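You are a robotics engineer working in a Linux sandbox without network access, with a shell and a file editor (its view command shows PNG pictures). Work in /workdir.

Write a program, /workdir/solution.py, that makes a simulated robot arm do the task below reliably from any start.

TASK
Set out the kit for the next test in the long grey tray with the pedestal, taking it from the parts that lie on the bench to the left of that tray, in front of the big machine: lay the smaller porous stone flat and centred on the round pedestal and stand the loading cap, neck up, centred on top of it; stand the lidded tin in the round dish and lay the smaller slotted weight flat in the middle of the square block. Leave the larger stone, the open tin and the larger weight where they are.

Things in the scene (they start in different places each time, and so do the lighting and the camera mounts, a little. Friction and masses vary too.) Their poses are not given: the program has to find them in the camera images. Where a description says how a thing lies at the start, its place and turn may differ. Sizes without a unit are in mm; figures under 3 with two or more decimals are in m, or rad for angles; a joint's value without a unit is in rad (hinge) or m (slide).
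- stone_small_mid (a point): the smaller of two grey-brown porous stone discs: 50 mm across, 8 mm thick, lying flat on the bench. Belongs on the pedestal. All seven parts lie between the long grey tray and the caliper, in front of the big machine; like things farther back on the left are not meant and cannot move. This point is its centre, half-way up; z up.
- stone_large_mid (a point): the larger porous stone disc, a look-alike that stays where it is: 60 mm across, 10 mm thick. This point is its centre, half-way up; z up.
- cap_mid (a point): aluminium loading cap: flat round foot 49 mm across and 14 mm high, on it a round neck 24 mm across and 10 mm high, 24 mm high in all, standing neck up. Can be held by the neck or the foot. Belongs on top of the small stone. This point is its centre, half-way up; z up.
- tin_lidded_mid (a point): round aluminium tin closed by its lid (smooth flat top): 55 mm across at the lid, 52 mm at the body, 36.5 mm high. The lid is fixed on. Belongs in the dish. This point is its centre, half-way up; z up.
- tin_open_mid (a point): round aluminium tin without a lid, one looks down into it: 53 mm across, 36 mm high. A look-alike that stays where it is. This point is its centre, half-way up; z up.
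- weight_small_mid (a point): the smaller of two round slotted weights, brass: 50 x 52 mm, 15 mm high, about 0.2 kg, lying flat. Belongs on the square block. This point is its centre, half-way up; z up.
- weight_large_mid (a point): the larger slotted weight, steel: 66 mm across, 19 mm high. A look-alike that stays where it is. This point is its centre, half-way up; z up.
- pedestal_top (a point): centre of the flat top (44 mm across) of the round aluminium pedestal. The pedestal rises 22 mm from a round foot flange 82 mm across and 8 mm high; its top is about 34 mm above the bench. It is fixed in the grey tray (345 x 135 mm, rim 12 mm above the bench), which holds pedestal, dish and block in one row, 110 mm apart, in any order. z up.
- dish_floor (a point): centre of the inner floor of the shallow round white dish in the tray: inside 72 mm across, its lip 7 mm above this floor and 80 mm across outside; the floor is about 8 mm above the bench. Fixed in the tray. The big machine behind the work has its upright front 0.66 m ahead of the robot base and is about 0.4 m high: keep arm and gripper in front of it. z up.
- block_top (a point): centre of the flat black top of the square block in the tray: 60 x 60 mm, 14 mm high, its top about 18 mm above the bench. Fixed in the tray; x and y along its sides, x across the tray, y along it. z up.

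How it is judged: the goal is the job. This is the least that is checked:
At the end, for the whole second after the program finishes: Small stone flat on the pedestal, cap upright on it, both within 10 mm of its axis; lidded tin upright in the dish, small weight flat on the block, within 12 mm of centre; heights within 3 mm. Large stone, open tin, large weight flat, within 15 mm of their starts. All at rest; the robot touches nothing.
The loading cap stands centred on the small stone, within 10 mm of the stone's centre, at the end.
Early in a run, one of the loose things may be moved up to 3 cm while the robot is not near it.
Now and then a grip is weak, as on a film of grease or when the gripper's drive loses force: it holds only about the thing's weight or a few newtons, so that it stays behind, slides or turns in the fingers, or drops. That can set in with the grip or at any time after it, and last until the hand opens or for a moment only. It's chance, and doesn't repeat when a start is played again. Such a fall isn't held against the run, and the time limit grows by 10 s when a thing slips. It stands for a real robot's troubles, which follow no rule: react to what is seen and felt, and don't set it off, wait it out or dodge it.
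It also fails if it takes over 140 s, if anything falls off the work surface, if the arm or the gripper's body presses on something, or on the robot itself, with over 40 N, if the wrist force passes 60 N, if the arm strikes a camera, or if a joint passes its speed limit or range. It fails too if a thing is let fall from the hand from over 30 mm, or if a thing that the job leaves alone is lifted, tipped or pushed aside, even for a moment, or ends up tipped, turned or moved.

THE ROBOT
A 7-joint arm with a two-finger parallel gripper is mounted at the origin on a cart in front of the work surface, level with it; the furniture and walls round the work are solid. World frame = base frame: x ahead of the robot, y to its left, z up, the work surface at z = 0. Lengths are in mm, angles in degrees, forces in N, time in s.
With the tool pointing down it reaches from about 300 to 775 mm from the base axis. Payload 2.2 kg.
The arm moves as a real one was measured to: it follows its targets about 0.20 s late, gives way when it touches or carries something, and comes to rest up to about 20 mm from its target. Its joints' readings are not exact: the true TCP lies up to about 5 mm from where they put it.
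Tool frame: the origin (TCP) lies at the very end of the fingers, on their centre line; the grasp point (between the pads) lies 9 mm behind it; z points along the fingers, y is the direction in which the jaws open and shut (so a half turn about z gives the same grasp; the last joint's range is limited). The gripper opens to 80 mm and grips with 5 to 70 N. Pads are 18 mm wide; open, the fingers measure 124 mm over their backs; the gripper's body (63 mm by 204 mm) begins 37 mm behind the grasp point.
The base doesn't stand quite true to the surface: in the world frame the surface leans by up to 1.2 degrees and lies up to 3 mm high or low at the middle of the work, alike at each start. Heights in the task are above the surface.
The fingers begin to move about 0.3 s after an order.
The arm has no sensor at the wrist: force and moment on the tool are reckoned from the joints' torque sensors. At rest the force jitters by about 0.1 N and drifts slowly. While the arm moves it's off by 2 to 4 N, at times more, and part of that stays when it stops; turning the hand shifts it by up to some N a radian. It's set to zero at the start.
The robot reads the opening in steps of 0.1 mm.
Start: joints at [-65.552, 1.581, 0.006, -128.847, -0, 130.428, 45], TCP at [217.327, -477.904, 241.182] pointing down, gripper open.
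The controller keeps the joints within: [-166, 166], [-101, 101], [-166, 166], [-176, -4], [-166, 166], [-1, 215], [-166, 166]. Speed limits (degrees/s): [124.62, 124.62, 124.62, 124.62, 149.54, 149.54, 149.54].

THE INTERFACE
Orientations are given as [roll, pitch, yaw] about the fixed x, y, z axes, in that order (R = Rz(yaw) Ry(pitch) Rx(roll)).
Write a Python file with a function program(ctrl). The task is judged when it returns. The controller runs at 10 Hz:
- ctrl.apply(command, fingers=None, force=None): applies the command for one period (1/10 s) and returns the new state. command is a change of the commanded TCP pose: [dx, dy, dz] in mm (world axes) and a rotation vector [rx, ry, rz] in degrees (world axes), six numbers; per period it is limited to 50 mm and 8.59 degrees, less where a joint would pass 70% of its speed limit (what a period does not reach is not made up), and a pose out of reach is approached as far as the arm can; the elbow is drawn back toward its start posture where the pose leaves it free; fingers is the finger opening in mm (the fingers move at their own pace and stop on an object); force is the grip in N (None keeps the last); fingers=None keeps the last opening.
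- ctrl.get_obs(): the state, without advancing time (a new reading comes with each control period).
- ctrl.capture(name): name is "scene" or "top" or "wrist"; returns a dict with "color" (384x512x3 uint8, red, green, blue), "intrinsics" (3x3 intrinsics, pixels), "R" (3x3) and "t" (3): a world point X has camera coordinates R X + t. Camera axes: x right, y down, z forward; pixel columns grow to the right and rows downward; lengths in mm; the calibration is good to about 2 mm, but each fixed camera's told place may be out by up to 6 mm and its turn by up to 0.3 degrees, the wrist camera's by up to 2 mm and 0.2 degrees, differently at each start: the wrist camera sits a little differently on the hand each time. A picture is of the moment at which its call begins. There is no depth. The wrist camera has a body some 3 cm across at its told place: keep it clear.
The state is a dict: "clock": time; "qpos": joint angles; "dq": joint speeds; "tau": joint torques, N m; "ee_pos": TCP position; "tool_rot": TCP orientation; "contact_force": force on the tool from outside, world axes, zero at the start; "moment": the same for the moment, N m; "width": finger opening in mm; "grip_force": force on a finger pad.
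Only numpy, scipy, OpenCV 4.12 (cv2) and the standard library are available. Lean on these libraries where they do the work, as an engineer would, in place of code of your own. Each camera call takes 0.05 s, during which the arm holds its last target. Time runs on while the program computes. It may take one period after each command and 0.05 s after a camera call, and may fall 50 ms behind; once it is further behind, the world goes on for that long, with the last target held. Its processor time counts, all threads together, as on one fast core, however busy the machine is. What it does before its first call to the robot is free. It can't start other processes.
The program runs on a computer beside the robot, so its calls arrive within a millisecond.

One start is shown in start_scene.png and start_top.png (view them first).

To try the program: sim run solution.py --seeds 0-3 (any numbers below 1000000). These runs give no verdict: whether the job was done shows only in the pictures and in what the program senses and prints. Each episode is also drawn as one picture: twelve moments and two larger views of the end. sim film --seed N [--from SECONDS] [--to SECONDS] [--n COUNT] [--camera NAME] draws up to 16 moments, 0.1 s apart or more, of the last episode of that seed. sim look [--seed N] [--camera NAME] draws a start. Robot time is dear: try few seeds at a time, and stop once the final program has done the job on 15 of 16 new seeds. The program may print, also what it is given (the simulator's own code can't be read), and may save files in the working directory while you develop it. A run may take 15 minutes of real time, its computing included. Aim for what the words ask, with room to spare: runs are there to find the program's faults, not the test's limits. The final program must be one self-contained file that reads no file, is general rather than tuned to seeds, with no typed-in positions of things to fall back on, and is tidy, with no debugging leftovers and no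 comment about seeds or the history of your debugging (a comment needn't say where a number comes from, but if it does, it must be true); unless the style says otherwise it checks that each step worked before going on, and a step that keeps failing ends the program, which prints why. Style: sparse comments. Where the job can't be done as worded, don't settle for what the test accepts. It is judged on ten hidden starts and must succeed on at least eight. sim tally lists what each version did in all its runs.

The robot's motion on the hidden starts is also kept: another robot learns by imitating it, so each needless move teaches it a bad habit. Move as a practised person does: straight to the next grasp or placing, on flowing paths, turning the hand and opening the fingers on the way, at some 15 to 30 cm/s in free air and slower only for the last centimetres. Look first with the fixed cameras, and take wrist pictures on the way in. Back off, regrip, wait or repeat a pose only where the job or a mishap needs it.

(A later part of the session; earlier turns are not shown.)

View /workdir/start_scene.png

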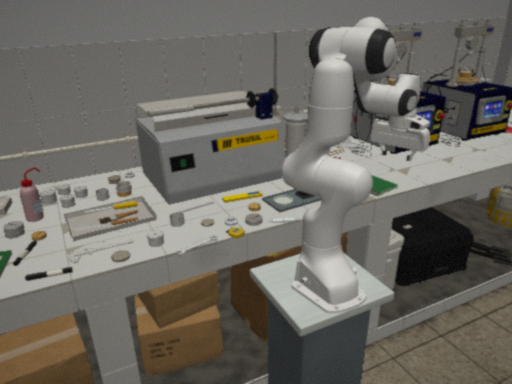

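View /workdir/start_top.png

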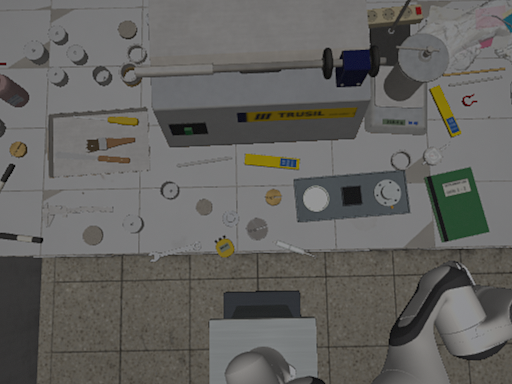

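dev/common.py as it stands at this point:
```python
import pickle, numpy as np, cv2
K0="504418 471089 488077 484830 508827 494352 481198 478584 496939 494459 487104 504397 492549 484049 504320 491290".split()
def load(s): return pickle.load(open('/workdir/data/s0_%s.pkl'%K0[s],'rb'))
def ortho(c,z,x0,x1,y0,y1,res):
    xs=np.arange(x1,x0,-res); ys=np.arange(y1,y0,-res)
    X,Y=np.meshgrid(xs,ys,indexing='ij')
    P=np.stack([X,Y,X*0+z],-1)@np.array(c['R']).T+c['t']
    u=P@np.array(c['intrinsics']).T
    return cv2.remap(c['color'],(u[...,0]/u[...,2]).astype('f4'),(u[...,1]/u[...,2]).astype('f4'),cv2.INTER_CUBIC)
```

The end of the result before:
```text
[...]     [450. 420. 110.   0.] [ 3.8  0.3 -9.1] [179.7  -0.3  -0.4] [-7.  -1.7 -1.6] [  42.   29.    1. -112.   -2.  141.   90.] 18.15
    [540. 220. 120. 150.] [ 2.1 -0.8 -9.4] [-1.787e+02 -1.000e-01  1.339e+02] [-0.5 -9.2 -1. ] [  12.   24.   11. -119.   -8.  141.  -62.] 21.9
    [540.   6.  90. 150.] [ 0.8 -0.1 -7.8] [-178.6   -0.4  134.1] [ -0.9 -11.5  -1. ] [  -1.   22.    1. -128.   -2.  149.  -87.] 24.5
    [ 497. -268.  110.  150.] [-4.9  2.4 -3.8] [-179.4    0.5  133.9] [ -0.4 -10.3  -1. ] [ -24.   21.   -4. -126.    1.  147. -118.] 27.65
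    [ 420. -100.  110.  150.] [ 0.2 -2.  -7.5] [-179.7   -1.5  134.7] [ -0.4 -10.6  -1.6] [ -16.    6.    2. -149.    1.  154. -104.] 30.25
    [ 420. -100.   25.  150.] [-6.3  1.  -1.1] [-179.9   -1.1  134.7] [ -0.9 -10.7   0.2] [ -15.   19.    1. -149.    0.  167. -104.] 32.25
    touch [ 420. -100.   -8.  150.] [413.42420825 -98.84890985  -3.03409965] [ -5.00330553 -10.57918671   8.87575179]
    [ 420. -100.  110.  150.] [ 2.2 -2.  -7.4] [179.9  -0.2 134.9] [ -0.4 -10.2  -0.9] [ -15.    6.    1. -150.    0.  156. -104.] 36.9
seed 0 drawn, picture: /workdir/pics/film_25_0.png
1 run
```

```bash
cd /workdir/dev; cat > v2.py <<'E'
from common import *
np.set_printoptions(precision=1,suppress=True,linewidth=200)
log,pics=pickle.load(open('../data/p1.pkl','rb'))
for o in log[:150]+log[-75:-15]: print('%.2f'%o['clock'],o['cmd'],o['ee_pos']-o['cmd'][:3],o['contact_force'],o['tool_rot'],'%.1f'%o['width'])
print(len(pics))
sel=[pics[i] for i in np.linspace(4,len(pics)-1,20).astype(int)]
ims=[cv2.putText(p['color'][...,::-1].copy(),str(np.round(p['obs']['ee_pos'])),(5,20),0,.6,(0,0,255),2) for p in sel]
cv2.imwrite('../pics/a.png',np.vstack([np.hstack(ims[i:i+4]) for i in range(0,20,4)]))
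E
python3 v2.py
```

View /workdir/pics/a.png

View /workdir/pics/film_25_0.png

```text
0.10 [ 217.6 -477.7  241.1  -65.5] [-0.9  1.4 -3.6] [ 0.1 -0.1  0. ] [-180.     0.5  -65.5] 80.5
0.20 [ 219.  -476.5  240.7  -65.1] [-2.4  0.2 -3.2] [-0.1 -0.1 -0. ] [-180.     0.5  -65.5] 80.5
0.30 [ 222.7 -473.7  239.5  -64.2] [-6.1 -2.6 -2.1] [-0.3 -0.6  0.1] [-180.     0.5  -65.5] 80.5
0.45 [ 229.1 -468.6  237.5  -62.6] [-10.4  -5.9  -0.9] [-1.  -1.2 -0.2] [-180.     0.6  -65.3] 80.5
0.55 [ 238.6 -461.1  234.6  -60.2] [-16.3 -10.5   0.9] [-1.7 -1.  -0.3] [-180.     0.7  -64.5] 80.5
0.65 [ 251.2 -451.1  230.7  -57.1] [-22.2 -15.1   2.8] [-1.3 -0.3  0.9] [-180.    1.  -63.] 80.5
0.80 [ 266.7 -438.8  225.9  -53.2] [-22.2 -15.5   3. ] [-1.4  0.6 -0.2] [-179.9    1.3  -59.6] 80.5
0.90 [ 284.8 -424.5  220.3  -48.7] [-29.  -21.3   5.3] [-1.8  0.1 -0.7] [-179.8    1.3  -57. ] 80.5
1.00 [ 304.9 -408.6  214.1  -43.7] [-35.  -26.1   7.6] [-2.8 -0.2 -0.6] [-179.8    1.3  -53.4] 80.5
1.15 [ 326.4 -391.6  207.5  -38.3] [-30.2 -21.5   7.1] [-2.  -0.2 -0.7] [-179.7    1.2  -47.4] 80.5
1.25 [ 348.7 -374.   200.6  -32.8] [-36.4 -25.5   9.6] [-3.5 -1.4  0.8] [-179.6    1.1  -43.4] 80.5
1.35 [ 370.9 -356.3  193.7  -27.2] [-40.4 -28.   11.3] [-4.2 -1.5 -0.4] [-179.4    1.   -38.6] 80.5
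1.50 [ 392.5 -339.3  187.1  -21.8] [-32.  -19.5   8.8] [-3.5  1.3 -0.6] [-179.3    1.   -31.4] 80.5
1.60 [ 412.6 -323.4  180.8  -16.8] [-36.5 -20.8   9.2] [-4.   0.3 -1.1] [-179.3    0.9  -27.1] 80.5
1.70 [ 430.6 -309.1  175.3  -12.3] [-39.1 -19.9   8.7] [-6.3 -1.5 -0.2] [-179.4    0.9  -22.4] 80.5
1.85 [ 446.1 -296.8  170.5   -8.5] [-30.6  -9.8   5.3] [-4.5 -0.9 -0.6] [-179.4    0.9  -16.1] 80.5
1.95 [ 458.7 -286.8  166.6   -5.3] [-30.8  -9.2   5. ] [-5.1  0.  -1. ] [-179.4    0.9  -12.7] 80.5
2.05 [ 468.2 -279.3  163.6   -2.9] [-28.5  -7.7   4.4] [-5.3 -1.7 -0.7] [-179.5    0.8   -9.5] 80.5
2.20 [ 474.6 -274.3  161.7   -1.3] [-19.7  -1.2   1.5] [-6.2 -0.4 -0.4] [-179.4    0.8   -5.7] 80.5
2.30 [ 478.3 -271.4  160.5   -0.4] [-16.7   0.6   0. ] [-7.3 -0.7 -0.4] [-179.3    0.8   -4. ] 80.5
2.40 [ 479.8 -270.2  160.1   -0.1] [-13.2   2.7  -1.3] [-6.8 -1.7 -1.6] [-179.3    0.8   -2.7] 80.5
2.55 [ 480. -270.  160.    0.] [-8.5  5.9 -2.7] [-5.9 -2.4 -0.7] [-179.1    0.8   -1.6] 80.5
2.65 [ 480. -270.  160.    0.] [-7.2  6.4 -3. ] [-5.4 -2.2 -0.7] [-179.1    0.8   -1.3] 80.5
2.75 [ 480. -270.  160.    0.] [-7.   5.9 -3.2] [-6.1 -2.4 -0.8] [-179.2    0.8   -1.1] 80.5
2.85 [ 480. -270.  160.    0.] [-7.2  5.2 -3.2] [-6.2 -2.5 -0.7] [-179.3    0.8   -1.1] 80.5
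2.95 [ 480. -270.  160.    0.] [-7.3  4.7 -3.2] [-5.5 -2.  -0.4] [-179.4    0.9   -1. ] 80.5
3.05 [ 480. -270.  160.    0.] [-7.4  4.5 -3.3] [-5.  -1.7 -0.9] [-179.4    0.9   -0.9] 80.5
3.15 [ 480. -270.  160.    0.] [-7.4  4.4 -3.4] [-5.  -2.  -1.1] [-179.5    1.    -0.9] 80.5
3.25 [ 480. -270.  160.    0.] [-7.4  4.3 -3.5] [-5.  -2.  -0.5] [-179.6    1.    -0.9] 80.5
3.35 [ 480. -270.  160.    0.] [-7.5  4.1 -3.6] [-5.3 -2.  -0.4] [-179.7    1.1   -0.8] 80.5
3.50 [ 480.  -269.7  160.     0. ] [-7.5  3.5 -3.6] [-6.  -1.6 -0.2] [-179.8    1.1   -0.8] 80.5
3.60 [ 480.  -267.9  160.     0. ] [-7.6  1.7 -3.8] [-6.2 -1.6 -0.5] [-179.8    1.2   -0.7] 80.5
3.70 [ 480.  -263.3  160.     0. ] [-7.4 -2.6 -3.9] [-6.3 -1.8 -0.7] [-179.9    1.2   -0.7] 80.5
3.85 [ 480.  -255.1  160.     0. ] [-6.1 -8.3 -3.9] [-6.8 -3.1 -0.1] [-179.9    1.2   -0.3] 80.5
3.95 [ 480.  -242.8  160.     0. ] [ -4.4 -17.4  -4. ] [-7.5 -2.9 -0.2] [-179.9    1.2    0. ] 80.5
4.05 [ 480.  -226.2  160.     0. ] [ -2.1 -27.5  -5. ] [-6.9 -2.1 -0.4] [-179.8    1.3    0.5] 80.5
4.20 [ 480.  -205.3  160.     0. ] [  1.3 -31.5  -8.6] [-6.3 -2.1 -0.4] [-179.6    1.4    0.9] 80.5
4.30 [ 480.  -180.5  160.     0. ] [  2.6 -43.  -10.3] [-5.5 -3.5 -2.2] [-179.6    1.5    0.9] 80.5
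4.40 [ 480.  -152.1  160.     0. ] [  3.7 -53.  -11.1] [-6.7 -4.  -1.4] [-179.6    1.6    0.9] 80.5
4.55 [ 480.  -120.8  160.     0. ] [  5.5 -47.1 -10.9] [-6.1 -1.9 -0.9] [-179.6    1.6    1.1] 80.5
4.65 [480.  -87.4 160.    0. ] [  5.8 -56.5 -10.1] [-6.5 -3.8 -1. ] [-179.7    1.6    1.2] 80.5
4.75 [480.  -52.6 160.    0. ] [  5.8 -63.5  -9.7] [-6.  -4.3 -1.4] [-179.7    1.6    1.1] 80.5
4.90 [480.  -17.4 160.    0. ] [  5.5 -50.4  -9.2] [-6.4 -1.6 -0.8] [-179.8    1.6    1.3] 80.5
5.00 [480.   17.4 160.    0. ] [  4.5 -57.4  -8.5] [-7.  -3.2 -1.2] [-179.9    1.6    1.3] 80.5
5.10 [480.   50.8 160.    0. ] [  3.6 -61.3  -8.1] [-7.3 -3.1 -0.4] [180.    1.5   1.2] 80.5
5.25 [480.   82.1 160.    0. ] [  2.  -44.8  -7.6] [-6.6 -2.7 -1. ] [180.    1.5   1.2] 80.5
5.35 [480.  110.5 160.    0. ] [ -0.4 -47.8  -7.3] [-6.3 -2.4  0.4] [180.    1.4   1.1] 80.5
5.45 [480.  135.3 160.    0. ] [ -3.6 -48.2  -6.7] [-6.4 -2.8 -0.4] [180.    1.3   0.9] 80.5
5.60 [480.  156.2 160.    0. ] [ -7.3 -32.8  -3.7] [-7.  -0.5 -0.1] [-179.9    0.9    0.7] 80.5
5.70 [480.  172.8 160.    0. ] [ -8.5 -31.8  -2.1] [-6.  -3.1 -1.6] [-179.8    0.6    0.6] 80.5
5.80 [480.  185.1 160.    0. ] [ -8.5 -28.5  -1.4] [-7.  -1.8 -1. ] [-179.8    0.4    0.5] 80.5
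5.95 [480.  193.3 160.    0. ] [ -8.3 -16.1  -1.9] [-5.6 -2.5 -1.1] [-179.6    0.2    0.5] 80.5
6.05 [480.  197.9 160.    0. ] [ -8.1 -11.7  -2.6] [-6.8 -1.7 -0.8] [-179.5    0.2    0.5] 80.5
6.15 [480.  199.7 160.    0. ] [-7.6 -7.4 -3.2] [-5.8 -1.6 -0.8] [-179.4    0.1    0.4] 80.5
6.30 [480. 200. 160.   0.] [-6.6 -2.9 -3.9] [-5.9 -2.1 -1.1] [-179.3    0.1    0.4] 80.5
6.40 [480. 200. 160.   0.] [-6.  -2.3 -4.1] [-5.6 -2.2 -0.7] [-179.4    0.1    0.4] 80.5
6.50 [480. 200. 160.   0.] [-5.5 -2.7 -4.3] [-6.1 -2.1 -0.2] [-179.4    0.1    0.4] 80.5
6.60 [480. 200. 160.   0.] [-5.1 -3.3 -4.4] [-6.2 -2.1 -0.2] [-179.5    0.     0.3] 80.5
6.70 [480. 200. 160.   0.] [-4.9 -3.6 -4.5] [-6.2 -1.3 -0.4] [-179.6    0.     0.3] 80.5
6.80 [480. 200. 160.   0.] [-4.8 -3.6 -4.6] [-6.8 -1.2 -0.6] [-179.7   -0.     0.3] 80.5
6.90 [480. 200. 160.   0.] [-4.7 -3.7 -4.8] [-6.8 -1.1 -0.2] [-179.8   -0.     0.4] 80.5
7.00 [480. 200. 160.   0.] [-4.6 -3.7 -4.8] [-7.1 -1.  -0.6] [-179.9   -0.1    0.4] 80.5
7.10 [480. 200. 160.   0.] [-4.5 -3.9 -5. ] [-7.2 -0.9 -0.6] [-179.9   -0.1    0.4] 80.5
7.25 [480.  200.6 159.6   0. ] [-4.4 -4.7 -4.8] [-6.8 -0.9 -0.8] [179.9  -0.1   0.4] 80.5
7.35 [480.3 204.4 157.5   0. ] [-4.6 -8.4 -2.7] [-6.6 -1.2 -0.6] [179.9  -0.1   0.4] 80.5
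7.45 [480.9 212.7 152.8   0. ] [ -5.3 -15.7   1.8] [-6.  -2.8 -1.2] [179.8  -0.1   0.5] 80.5
7.60 [481.9 225.8 145.3   0. ] [ -7.2 -22.2   6.9] [-4.8 -2.2 -0.7] [179.8   0.    0.6] 80.5
7.70 [483.1 242.6 135.7   0. ] [ -9.3 -31.6  13.3] [-5.5 -2.6 -0.6] [179.9   0.3   0.6] 80.5
7.80 [484.5 261.5 125.    0. ] [-11.6 -38.5  18.9] [-6.2 -3.2  0. ] [180.    0.6   0.5] 80.5
7.95 [485.9 280.4 114.3   0. ] [-13.6 -33.3  18. ] [-7.3 -2.3  0.1] [-179.9    0.9    0.5] 80.5
8.05 [487.1 297.2 104.7   0. ] [-14.6 -35.4  19. ] [-5.4 -1.8  0.1] [-179.9    1.1    0.5] 80.5
8.15 [488.1 310.3  97.2   0. ] [-14.4 -33.3  17.5] [-6.2 -2.8  0. ] [-179.9    1.1    0.5] 80.5
8.30 [488.7 318.6  92.5   0. ] [-13.7 -20.3   9.1] [-6.7 -1.8  0.2] [-179.9    1.3    0.5] 80.5
8.40 [489.  322.4  90.4   0. ] [-12.9 -14.8   4.6] [-7.4 -1.4 -0.3] [-179.9    1.4    0.4] 80.5
8.50 [489. 323.  90.   0.] [-11.4  -9.4   0.4] [-5.5 -1.5 -0.3] [-180.     1.4    0.4] 80.5
8.65 [489. 323.  90.   0.] [-8.9 -5.5 -2.8] [-6.7 -2.4 -0.2] [180.    1.4   0.4] 80.5
8.75 [489. 323.  90.   0.] [-7.6 -5.3 -3.2] [-6.5 -1.9 -0.6] [179.9   1.3   0.4] 80.5
8.85 [489. 323.  90.   0.] [-6.6 -5.8 -3.1] [-6.6 -1.7 -0.3] [179.8   1.2   0.4] 80.5
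8.95 [489. 323.  90.   0.] [-6.  -6.2 -3. ] [-7.2 -2.1 -0.2] [179.7   1.1   0.4] 80.5
9.05 [489. 323.  90.   0.] [-5.8 -6.3 -3.1] [-7.5 -2.5 -0.5] [179.6   1.    0.4] 80.5
9.15 [489. 323.  90.   0.] [-5.7 -6.4 -3.2] [-7.4 -2.3 -0.3] [179.5   0.9   0.4] 80.5
9.25 [489. 323.  90.   0.] [-5.6 -6.5 -3.3] [-7.5 -2.4  0.1] [179.4   0.9   0.5] 80.5
9.35 [489. 323.  90.   0.] [-5.5 -6.6 -3.4] [-6.8 -2.2  0.2] [179.3   0.8   0.5] 80.5
9.50 [488.8 323.5  90.    0. ] [-5.1 -7.3 -3.5] [-7.  -2.3 -0.4] [179.1   0.7   0.5] 80.5
9.60 [487.6 326.4  90.    0. ] [ -3.9 -10.1  -3.5] [-7.1 -2.7 -0.3] [179.1   0.7   0.5] 80.5
9.70 [485. 333.  90.   0.] [ -1.6 -15.7  -3.4] [-6.6 -3.8 -0.5] [179.1   0.7   0.5] 80.5
9.85 [480.8 343.4  90.    0. ] [  0.3 -20.7  -2.8] [-5.2 -3.1  0.4] [179.2   0.6   0.8] 80.5
9.95 [475.5 356.6  90.    0. ] [  3.1 -28.   -2.3] [-5.8 -4.3  0.3] [179.3   0.5   0.9] 80.5
10.05 [469.5 371.5  90.    0. ] [  5.4 -33.3  -2. ] [-6.3 -1.9 -0.3] [179.4   0.4   0.9] 80.5
10.20 [463.5 386.4  90.    0. ] [  3.3 -28.2  -1.9] [-6.8 -3.  -1.6] [179.6   0.1   1. ] 80.5
10.30 [458.2 399.6  90.    0. ] [  3.5 -29.1  -2.1] [-5.3 -2.8 -0.1] [179.8  -0.    1.1] 80.5
10.40 [454. 410.  90.   0.] [  2.9 -26.8  -2.3] [-5.6 -1.7 -0.6] [180.   -0.2   1.1] 80.5
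10.55 [451.4 416.6  90.    0. ] [ -1.2 -16.5  -2.8] [-6.9 -1.8 -0.1] [-179.9   -0.3    1.1] 80.5
10.65 [450.2 419.5  90.    0. ] [ -2.7 -12.3  -3.1] [-5.6 -2.9 -0. ] [-179.9   -0.3    1.1] 80.5
10.75 [450. 420.  90.   0.] [-3.8 -8.4 -3.4] [-6.6 -2.2  0. ] [-180.    -0.3    1.1] 80.5
10.90 [450. 420.  90.   0.] [-3.7 -5.8 -3.7] [-6.5 -2.   0.5] [-180.    -0.3    1. ] 80.5
11.00 [450. 420.  90.   0.] [-3.1 -5.8 -3.9] [-6.2 -1.9 -0.6] [-180.    -0.3    0.9] 80.5
11.10 [450. 420.  90.   0.] [-2.5 -6.2 -4. ] [-6.8 -2.5 -0.7] [180.   -0.3   0.8] 80.5
11.20 [450. 420.  90.   0.] [-2.3 -6.4 -4. ] [-7.  -2.3 -1.1] [180.   -0.3   0.6] 80.5
11.30 [450. 420.  90.   0.] [-2.2 -6.4 -4. ] [-7.5 -2.4 -1.1] [180.   -0.3   0.6] 80.5
11.40 [450. 420.  90.   0.] [-2.3 -6.3 -4. ] [-7.5 -2.3 -1.1] [180.   -0.3   0.5] 80.5
11.50 [450. 420.  90.   0.] [-2.5 -6.1 -4.1] [-7.4 -2.2 -1.4] [179.9  -0.4   0.4] 80.5
11.60 [450. 420.  90.   0.] [-2.5 -6.1 -4.1] [-7.3 -2.1 -1.2] [179.9  -0.4   0.4] 80.5
11.75 [450.  420.   89.4   0. ] [-2.5 -6.  -3.6] [-7.  -2.3 -1.1] [179.9  -0.4   0.3] 80.5
11.85 [450.  420.   86.2   0. ] [-2.6 -6.  -0.5] [-6.8 -2.2 -1.2] [179.9  -0.4   0.2] 80.5
11.95 [450.  420.   79.4   0. ] [-2.8 -6.3  5.6] [-5.6 -1.9 -0.7] [179.8  -0.3   0.2] 80.5
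12.10 [450.  420.   69.4   0. ] [-3.9 -7.3 11. ] [-6.1 -2.1  0.1] [179.5  -0.    0.1] 80.5
12.20 [450.  420.   57.5   0. ] [-5.  -8.3 17.6] [-6.2 -1.4  0.1] [179.2   0.3   0.1] 80.5
12.30 [450.  420.   45.6   0. ] [-5.7 -8.8 21.6] [-6.9 -1.1  0.4] [179.1   0.5   0.1] 80.5
12.45 [450.  420.   35.6   0. ] [-6.5 -9.4 15.6] [-6.1 -1.7 -0.7] [179.    0.6   0.1] 80.5
12.55 [450.  420.   28.8   0. ] [-6.7 -9.5 12.7] [-5.6 -1.6  0.4] [179.    0.7   0.1] 80.5
12.65 [450.  420.   25.6   0. ] [-6.6 -9.4  7.5] [-5.8 -1.6 -0.3] [179.    0.7   0.1] 80.5
12.80 [450. 420.  25.   0.] [-6.2 -9.1 -0.7] [-4.9 -0.8 -0.6] [179.    0.8   0. ] 80.5
12.90 [450. 420.  25.   0.] [-5.8 -8.7 -2.9] [-5.7 -2.2  0.1] [179.    0.8  -0. ] 80.5
13.00 [450. 420.  25.   0.] [-5.3 -8.2 -3.2] [-5.4 -2.5  0.4] [179.    0.7  -0.1] 80.5
13.10 [450. 420.  25.   0.] [-4.8 -7.7 -2.7] [-5.3 -2.2  0.2] [179.    0.7  -0.1] 80.5
13.20 [450. 420.  25.   0.] [-4.6 -7.3 -2.5] [-5.6 -2.4  0.3] [179.1   0.6  -0.1] 80.5
13.30 [450. 420.  25.   0.] [-4.6 -7.2 -2.4] [-5.9 -2.9 -0.1] [179.1   0.6  -0.2] 80.5
13.40 [450. 420.  25.   0.] [-4.6 -7.3 -2.5] [-6.3 -2.8  0.2] [179.    0.6  -0.2] 80.5
13.50 [450. 420.  25.   0.] [-4.6 -7.2 -2.5] [-6.4 -2.5  0.2] [179.    0.6  -0.3] 80.5
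13.60 [450. 420.  25.   0.] [-4.7 -7.2 -2.5] [-6.4 -2.7  0.2] [179.    0.6  -0.3] 80.5
13.75 [450.  420.   23.5   0. ] [-4.7 -7.2 -1. ] [-6.2 -2.8 -0. ] [179.    0.6  -0.3] 80.5
13.85 [450. 420.  22.   0.] [-4.8 -7.2  0.4] [-6.2 -2.6  0.4] [179.    0.6  -0.4] 80.5
13.95 [450.  420.   20.5   0. ] [-4.9 -7.3  1.4] [-7.2 -2.1  0.4] [179.    0.6  -0.4] 80.5
14.05 [450. 420.  19.   0.] [-5.1 -7.5  1.7] [-6.6 -1.4  0.3] [179.    0.7  -0.4] 80.5
14.15 [450.  420.   17.5   0. ] [-5.3 -7.7  1.7] [-6.6 -1.3  0.2] [179.    0.7  -0.5] 80.5
14.25 [450. 420.  16.   0.] [-5.5 -7.7  1.6] [-6.6 -1.5  0.7] [179.    0.7  -0.5] 80.5
14.35 [450.  420.   14.5   0. ] [-5.5 -7.7  1.4] [-6.4 -1.8  0.1] [179.    0.7  -0.5] 80.5
14.45 [450. 420.  13.   0.] [-5.5 -7.7  1.4] [-6.4 -2.5  0.3] [179.    0.7  -0.5] 80.5
14.55 [450.  420.   11.5   0. ] [-5.5 -7.7  1.4] [-6.9 -2.6  0.3] [179.    0.7  -0.6] 80.5
14.65 [450. 420.  10.   0.] [-5.5 -7.7  1.5] [-6.2 -2.5 -0.7] [179.    0.7  -0.6] 80.5
14.75 [450.  420.    8.5   0. ] [-5.5 -7.7  1.5] [-6.4 -2.3 -0.7] [179.    0.7  -0.6] 80.5
14.85 [450. 420.   7.   0.] [-5.5 -7.7  1.5] [-6.  -2.3 -0.3] [179.    0.7  -0.6] 80.5
14.95 [450.  420.    5.5   0. ] [-5.3 -7.6  2.6] [-7.7 -4.4  3.7] [179.    0.7  -0.5] 80.4
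15.05 [450. 420.   4.   0.] [-5.3 -7.6  4.1] [-7.3 -3.9  3.4] [179.    0.7  -0.4] 80.4
15.15 [450.  420.    2.5   0. ] [-5.3 -7.6  5.5] [-7.6 -3.9  3.7] [179.    0.7  -0.4] 80.4
15.25 [450. 420.   1.   0.] [-5.4 -7.6  7. ] [-7.8 -4.4  4.9] [179.    0.7  -0.4] 80.4
15.35 [450.  420.   -0.5   0. ] [-5.3 -7.6  8.5] [-8.2 -4.9  5.8] [179.    0.7  -0.4] 80.4
15.45 [450. 420.  -2.   0.] [-5.3 -7.6  9.9] [-8.6 -5.2  6.6] [179.    0.7  -0.4] 80.4
15.55 [450.  420.   -3.5   0. ] [-5.3 -7.6 11.4] [-9.2 -6.   7.5] [179.1   0.7  -0.3] 80.4
15.65 [450. 420.  -5.   0.] [-5.3 -7.6 12.8] [-9.  -6.3  8.5] [179.1   0.7  -0.3] 80.4
15.75 [450.  420.   -6.5   0. ] [-5.2 -7.7 14.3] [-9.2 -6.5  9.5] [179.1   0.7  -0.3] 80.4
15.85 [450.  420.   -6.5   0. ] [-5.3 -7.6 14.2] [-9.9 -6.6 10.2] [179.1   0.7  -0.2] 80.4
15.95 [450.  420.   -6.5   0. ] [-5.2 -7.7 14.2] [-9.8 -6.4 10.1] [179.1   0.7  -0.2] 80.4
16.05 [450.  420.   -6.5   0. ] [-5.2 -7.7 14.2] [-9.9 -6.4 10.1] [179.1   0.7  -0.2] 80.4
16.15 [450.  420.   -6.5   0. ] [-5.2 -7.6 14.2] [-9.8 -6.4 10.2] [179.1   0.7  -0.2] 80.4
16.30 [450.  420.   -5.5   0. ] [-5.2 -7.6 13.2] [-9.8 -6.5 10.2] [179.1   0.7  -0.2] 80.4
16.40 [450.  420.    0.2   0. ] [-5.2 -7.7  7.5] [-10.   -6.5  10.3] [179.1   0.7  -0.2] 80.4
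16.50 [450.  420.   12.5   0. ] [-5.2 -7.6 -4.7] [-9.9 -6.4  9. ] [179.1   0.7  -0.2] 80.4
16.65 [450.  420.   30.5   0. ] [ -5.   -7.5 -22.4] [-7.8 -3.7  1. ] [179.1   0.7  -0.2] 80.4
28.95 [ 429.4 -120.5  110.   150. ] [ 19.7 -28.4 -11.2] [ -0.1 -11.8  -0.7] [-179.7   -1.8  134.9] 80.5
29.05 [ 424.5 -109.7  110.   150. ] [ 16.8 -24.5 -10.7] [ -0.2 -11.2  -1.8] [-179.7   -1.8  134.9] 80.5
29.20 [ 421.5 -103.2  110.   150. ] [  9.8 -12.4  -9.9] [ -0.6 -10.5  -1.1] [-179.6   -1.7  134.9] 80.5
29.30 [ 420.2 -100.4  110.   150. ] [ 6.5 -8.1 -9.1] [ -0.1 -11.1  -1.3] [-179.6   -1.7  134.9] 80.5
29.40 [ 420. -100.  110.  150.] [ 3.4 -4.5 -8.5] [ -0.5 -10.9  -1.6] [-179.6   -1.6  134.8] 80.5
29.55 [ 420. -100.  110.  150.] [ 0.8 -2.4 -7.8] [ -0.9 -10.6  -1.2] [-179.6   -1.6  134.7] 80.5
29.65 [ 420. -100.  110.  150.] [ 0.3 -2.2 -7.5] [ -0.5 -11.1  -2. ] [-179.7   -1.5  134.7] 80.5
29.75 [ 420. -100.  110.  150.] [ 0.2 -2.2 -7.5] [ -0.1 -10.8  -1.8] [-179.7   -1.5  134.7] 80.5
29.85 [ 420. -100.  110.  150.] [ 0.2 -2.2 -7.5] [ -0.2 -10.7  -1.8] [-179.7   -1.5  134.7] 80.5
29.95 [ 420. -100.  110.  150.] [ 0.1 -2.2 -7.5] [ -0.3 -10.7  -1.8] [-179.7   -1.5  134.7] 80.5
30.05 [ 420. -100.  110.  150.] [ 0.2 -2.2 -7.5] [ -0.3 -10.7  -1.7] [-179.7   -1.5  134.7] 80.5
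30.15 [ 420. -100.  110.  150.] [ 0.2 -2.1 -7.5] [ -0.3 -10.7  -1.5] [-179.7   -1.5  134.7] 80.5
30.25 [ 420. -100.  110.  150.] [ 0.2 -2.  -7.5] [ -0.4 -10.6  -1.6] [-179.7   -1.5  134.7] 80.5
30.40 [ 420.  -100.   109.3  150. ] [ 0.3 -1.8 -6.8] [  0.1 -10.7  -1.7] [-179.7   -1.5  134.7] 80.5
30.50 [ 420.  -100.   105.1  150. ] [ 0.3 -1.7 -2.6] [  0.3 -10.7  -1.4] [-179.7   -1.5  134.7] 80.5
30.60 [ 420.  -100.    96.1  150. ] [-0.  -1.5  5.9] [  0.6 -10.8  -0.8] [-179.7   -1.4  134.7] 80.5
30.75 [ 420. -100.   83.  150.] [-1.6 -0.9 16. ] [ -1.1 -10.1   0.9] [-179.9   -1.2  134.7] 69.6
30.85 [ 420.  -100.    67.5  150. ] [-2.4 -0.5 26.3] [ -0.1 -10.9   1.5] [-180.    -1.   134.7] 59.9
30.95 [ 420. -100.   52.  150.] [-3.1 -0.  32.2] [ -1.1 -10.5   0.6] [179.9  -0.9 134.7] 49.9
31.10 [ 420.  -100.    38.9  150. ] [-5.7  0.9 24.7] [-1.  -9.9  0.6] [180.   -0.9 134.7] 34.9
31.20 [ 420.  -100.    29.9  150. ] [-8.   1.4 20.8] [ -0.3 -10.5  -0.9] [-180.    -1.   134.7] 30.6
31.30 [ 420.  -100.    25.7  150. ] [-9.3  1.7 14. ] [ -0.2 -10.7  -0.7] [-179.9   -1.1  134.7] 30.0
31.45 [ 420. -100.   25.  150.] [-9.3  1.7  3.1] [ -0.9 -10.8  -0.6] [-179.9   -1.2  134.7] 30.0
31.55 [ 420. -100.   25.  150.] [-8.5  1.6 -0.5] [ -1.6 -10.7  -0.1] [-179.8   -1.3  134.7] 30.0
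31.65 [ 420. -100.   25.  150.] [-7.6  1.3 -1.5] [ -1.6 -10.9   0.4] [-179.8   -1.2  134.7] 30.0
31.75 [ 420. -100.   25.  150.] [-6.8  1.1 -1.3] [ -1.4 -10.7   0.2] [-179.9   -1.2  134.7] 30.0
31.85 [ 420. -100.   25.  150.] [-6.4  1.1 -1.1] [ -1.  -10.6   0.3] [-179.9   -1.2  134.7] 30.0
31.95 [ 420. -100.   25.  150.] [-6.3  1.1 -1.1] [ -1.  -10.7   0.2] [-179.9   -1.1  134.7] 30.0
32.05 [ 420. -100.   25.  150.] [-6.3  1.1 -1.1] [ -1.  -10.7   0.2] [-179.9   -1.1  134.7] 30.0
32.15 [ 420. -100.   25.  150.] [-6.3  1.  -1.1] [ -0.9 -10.8   0.2] [-179.9   -1.1  134.7] 30.0
32.25 [ 420. -100.   25.  150.] [-6.3  1.  -1.1] [ -0.9 -10.7   0.2] [-179.9   -1.1  134.7] 30.0
32.40 [ 420.  -100.    23.5  150. ] [-6.3  1.1  0.4] [ -1.  -10.6   0.2] [-179.9   -1.1  134.7] 30.0
32.50 [ 420. -100.   22.  150.] [-6.3  1.   1.9] [ -1.1 -10.6   0.2] [-179.9   -1.1  134.7] 30.0
32.60 [ 420.  -100.    20.5  150. ] [-6.3  1.   2.9] [ -0.9 -11.5   0.4] [-179.9   -1.1  134.7] 30.0
32.70 [ 420. -100.   19.  150.] [-6.6  1.1  3.4] [ -0.7 -11.1   0.8] [-179.9   -1.1  134.7] 30.0
32.80 [ 420.  -100.    17.5  150. ] [-6.9  1.2  3.4] [ -1.4 -11.2   1.2] [-179.8   -1.1  134.7] 30.0
32.90 [ 420. -100.   16.  150.] [-7.   1.2  3.4] [ -2.3 -10.9   1.4] [-179.8   -1.1  134.7] 30.0
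33.00 [ 420.  -100.    14.5  150. ] [-7.   1.2  3.3] [ -1.7 -10.6   1.7] [-179.8   -1.1  134.7] 30.0
33.10 [ 420. -100.   13.  150.] [-7.   1.2  3.3] [ -1.6 -10.3   1.6] [-179.8   -1.1  134.7] 30.0
33.20 [ 420.  -100.    11.5  150. ] [-6.9  1.2  3.3] [ -1.  -10.6   1.3] [-179.8   -1.1  134.7] 30.0
33.30 [ 420. -100.   10.  150.] [-7.   1.2  3.3] [ -0.3 -10.3   0.7] [-179.8   -1.1  134.7] 30.0
33.40 [ 420.  -100.     8.5  150. ] [-6.9  1.2  3.3] [ -0.  -10.    0.9] [-179.8   -1.1  134.7] 30.0
33.50 [ 420. -100.    7.  150.] [-6.8  1.2  3.4] [-0.7 -9.8  0.2] [-179.8   -1.1  134.7] 30.0
33.60 [ 420.  -100.     5.5  150. ] [-6.9  1.2  3.4] [ -0.5 -10.6  -0.4] [-179.8   -1.1  134.7] 30.0
33.70 [ 420. -100.    4.  150.] [-6.8  1.1  3.4] [ -0.3 -10.1  -0.2] [-179.8   -1.1  134.7] 30.0
33.80 [ 420.  -100.     2.5  150. ] [-6.9  1.1  3.4] [ -0.5 -10.2  -0.1] [-179.8   -1.1  134.7] 30.0
33.90 [ 420. -100.    1.  150.] [-6.8  1.2  3.4] [ -0.8 -11.1   1.1] [-179.8   -1.1  134.7] 30.0
34.00 [ 420.  -100.    -0.5  150. ] [-6.8  1.2  3.5] [ -0.6 -11.4  -0.1] [-179.8   -1.1  134.7] 30.0
34.10 [ 420. -100.   -2.  150.] [-6.8  1.2  3.5] [ -0.8 -10.8   0.4] [-179.8   -1.1  134.7] 30.0
34.20 [ 420.  -100.    -3.5  150. ] [-6.7  1.2  3.5] [ -0.7 -10.6   0.1] [-179.8   -1.1  134.7] 30.0
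34.30 [ 420. -100.   -5.  150.] [-6.7  1.2  3.5] [ -0.5 -10.6   0.4] [-179.8   -1.1  134.7] 30.0
34.40 [ 420.  -100.    -6.5  150. ] [-6.7  1.2  3.5] [ -0.1 -11.2   0.8] [-179.8   -1.1  134.7] 30.0
34.50 [ 420. -100.   -8.  150.] [-6.6  1.1  4.9] [ -5.  -10.6   9.4] [-179.8   -1.1  134.7] 29.9
34.60 [ 420. -100.   -8.  150.] [-6.6  1.2  4.9] [ -5.  -10.5   8.4] [-179.8   -1.1  134.7] 29.9
34.70 [ 420. -100.   -8.  150.] [-6.6  1.2  5. ] [ -5.  -10.4   8.9] [-179.8   -1.1  134.7] 29.9
34.80 [ 420. -100.   -8.  150.] [-6.6  1.1  4.9] [ -5.  -10.5   8.9] [-179.8   -1.1  134.7] 29.9
34.90 [ 420. -100.   -8.  150.] [-6.6  1.2  5. ] [ -5.  -10.6   8.9] [-179.8   -1.1  134.7] 29.9
35.05 [ 420. -100.   -7.  150.] [-6.6  1.2  3.9] [ -4.9 -10.5   8.9] [-179.8   -1.1  134.7] 29.9
35.15 [ 420.  -100.    -1.2  150. ] [-6.6  1.1 -1.9] [ -4.9 -10.5   8.9] [-179.8   -1.1  134.7] 29.9
35.25 [ 420.  -100.    11.2  150. ] [ -6.5   1.2 -14.2] [ -4.3 -10.6   5.3] [-179.8   -1.1  134.7] 29.9
73
```

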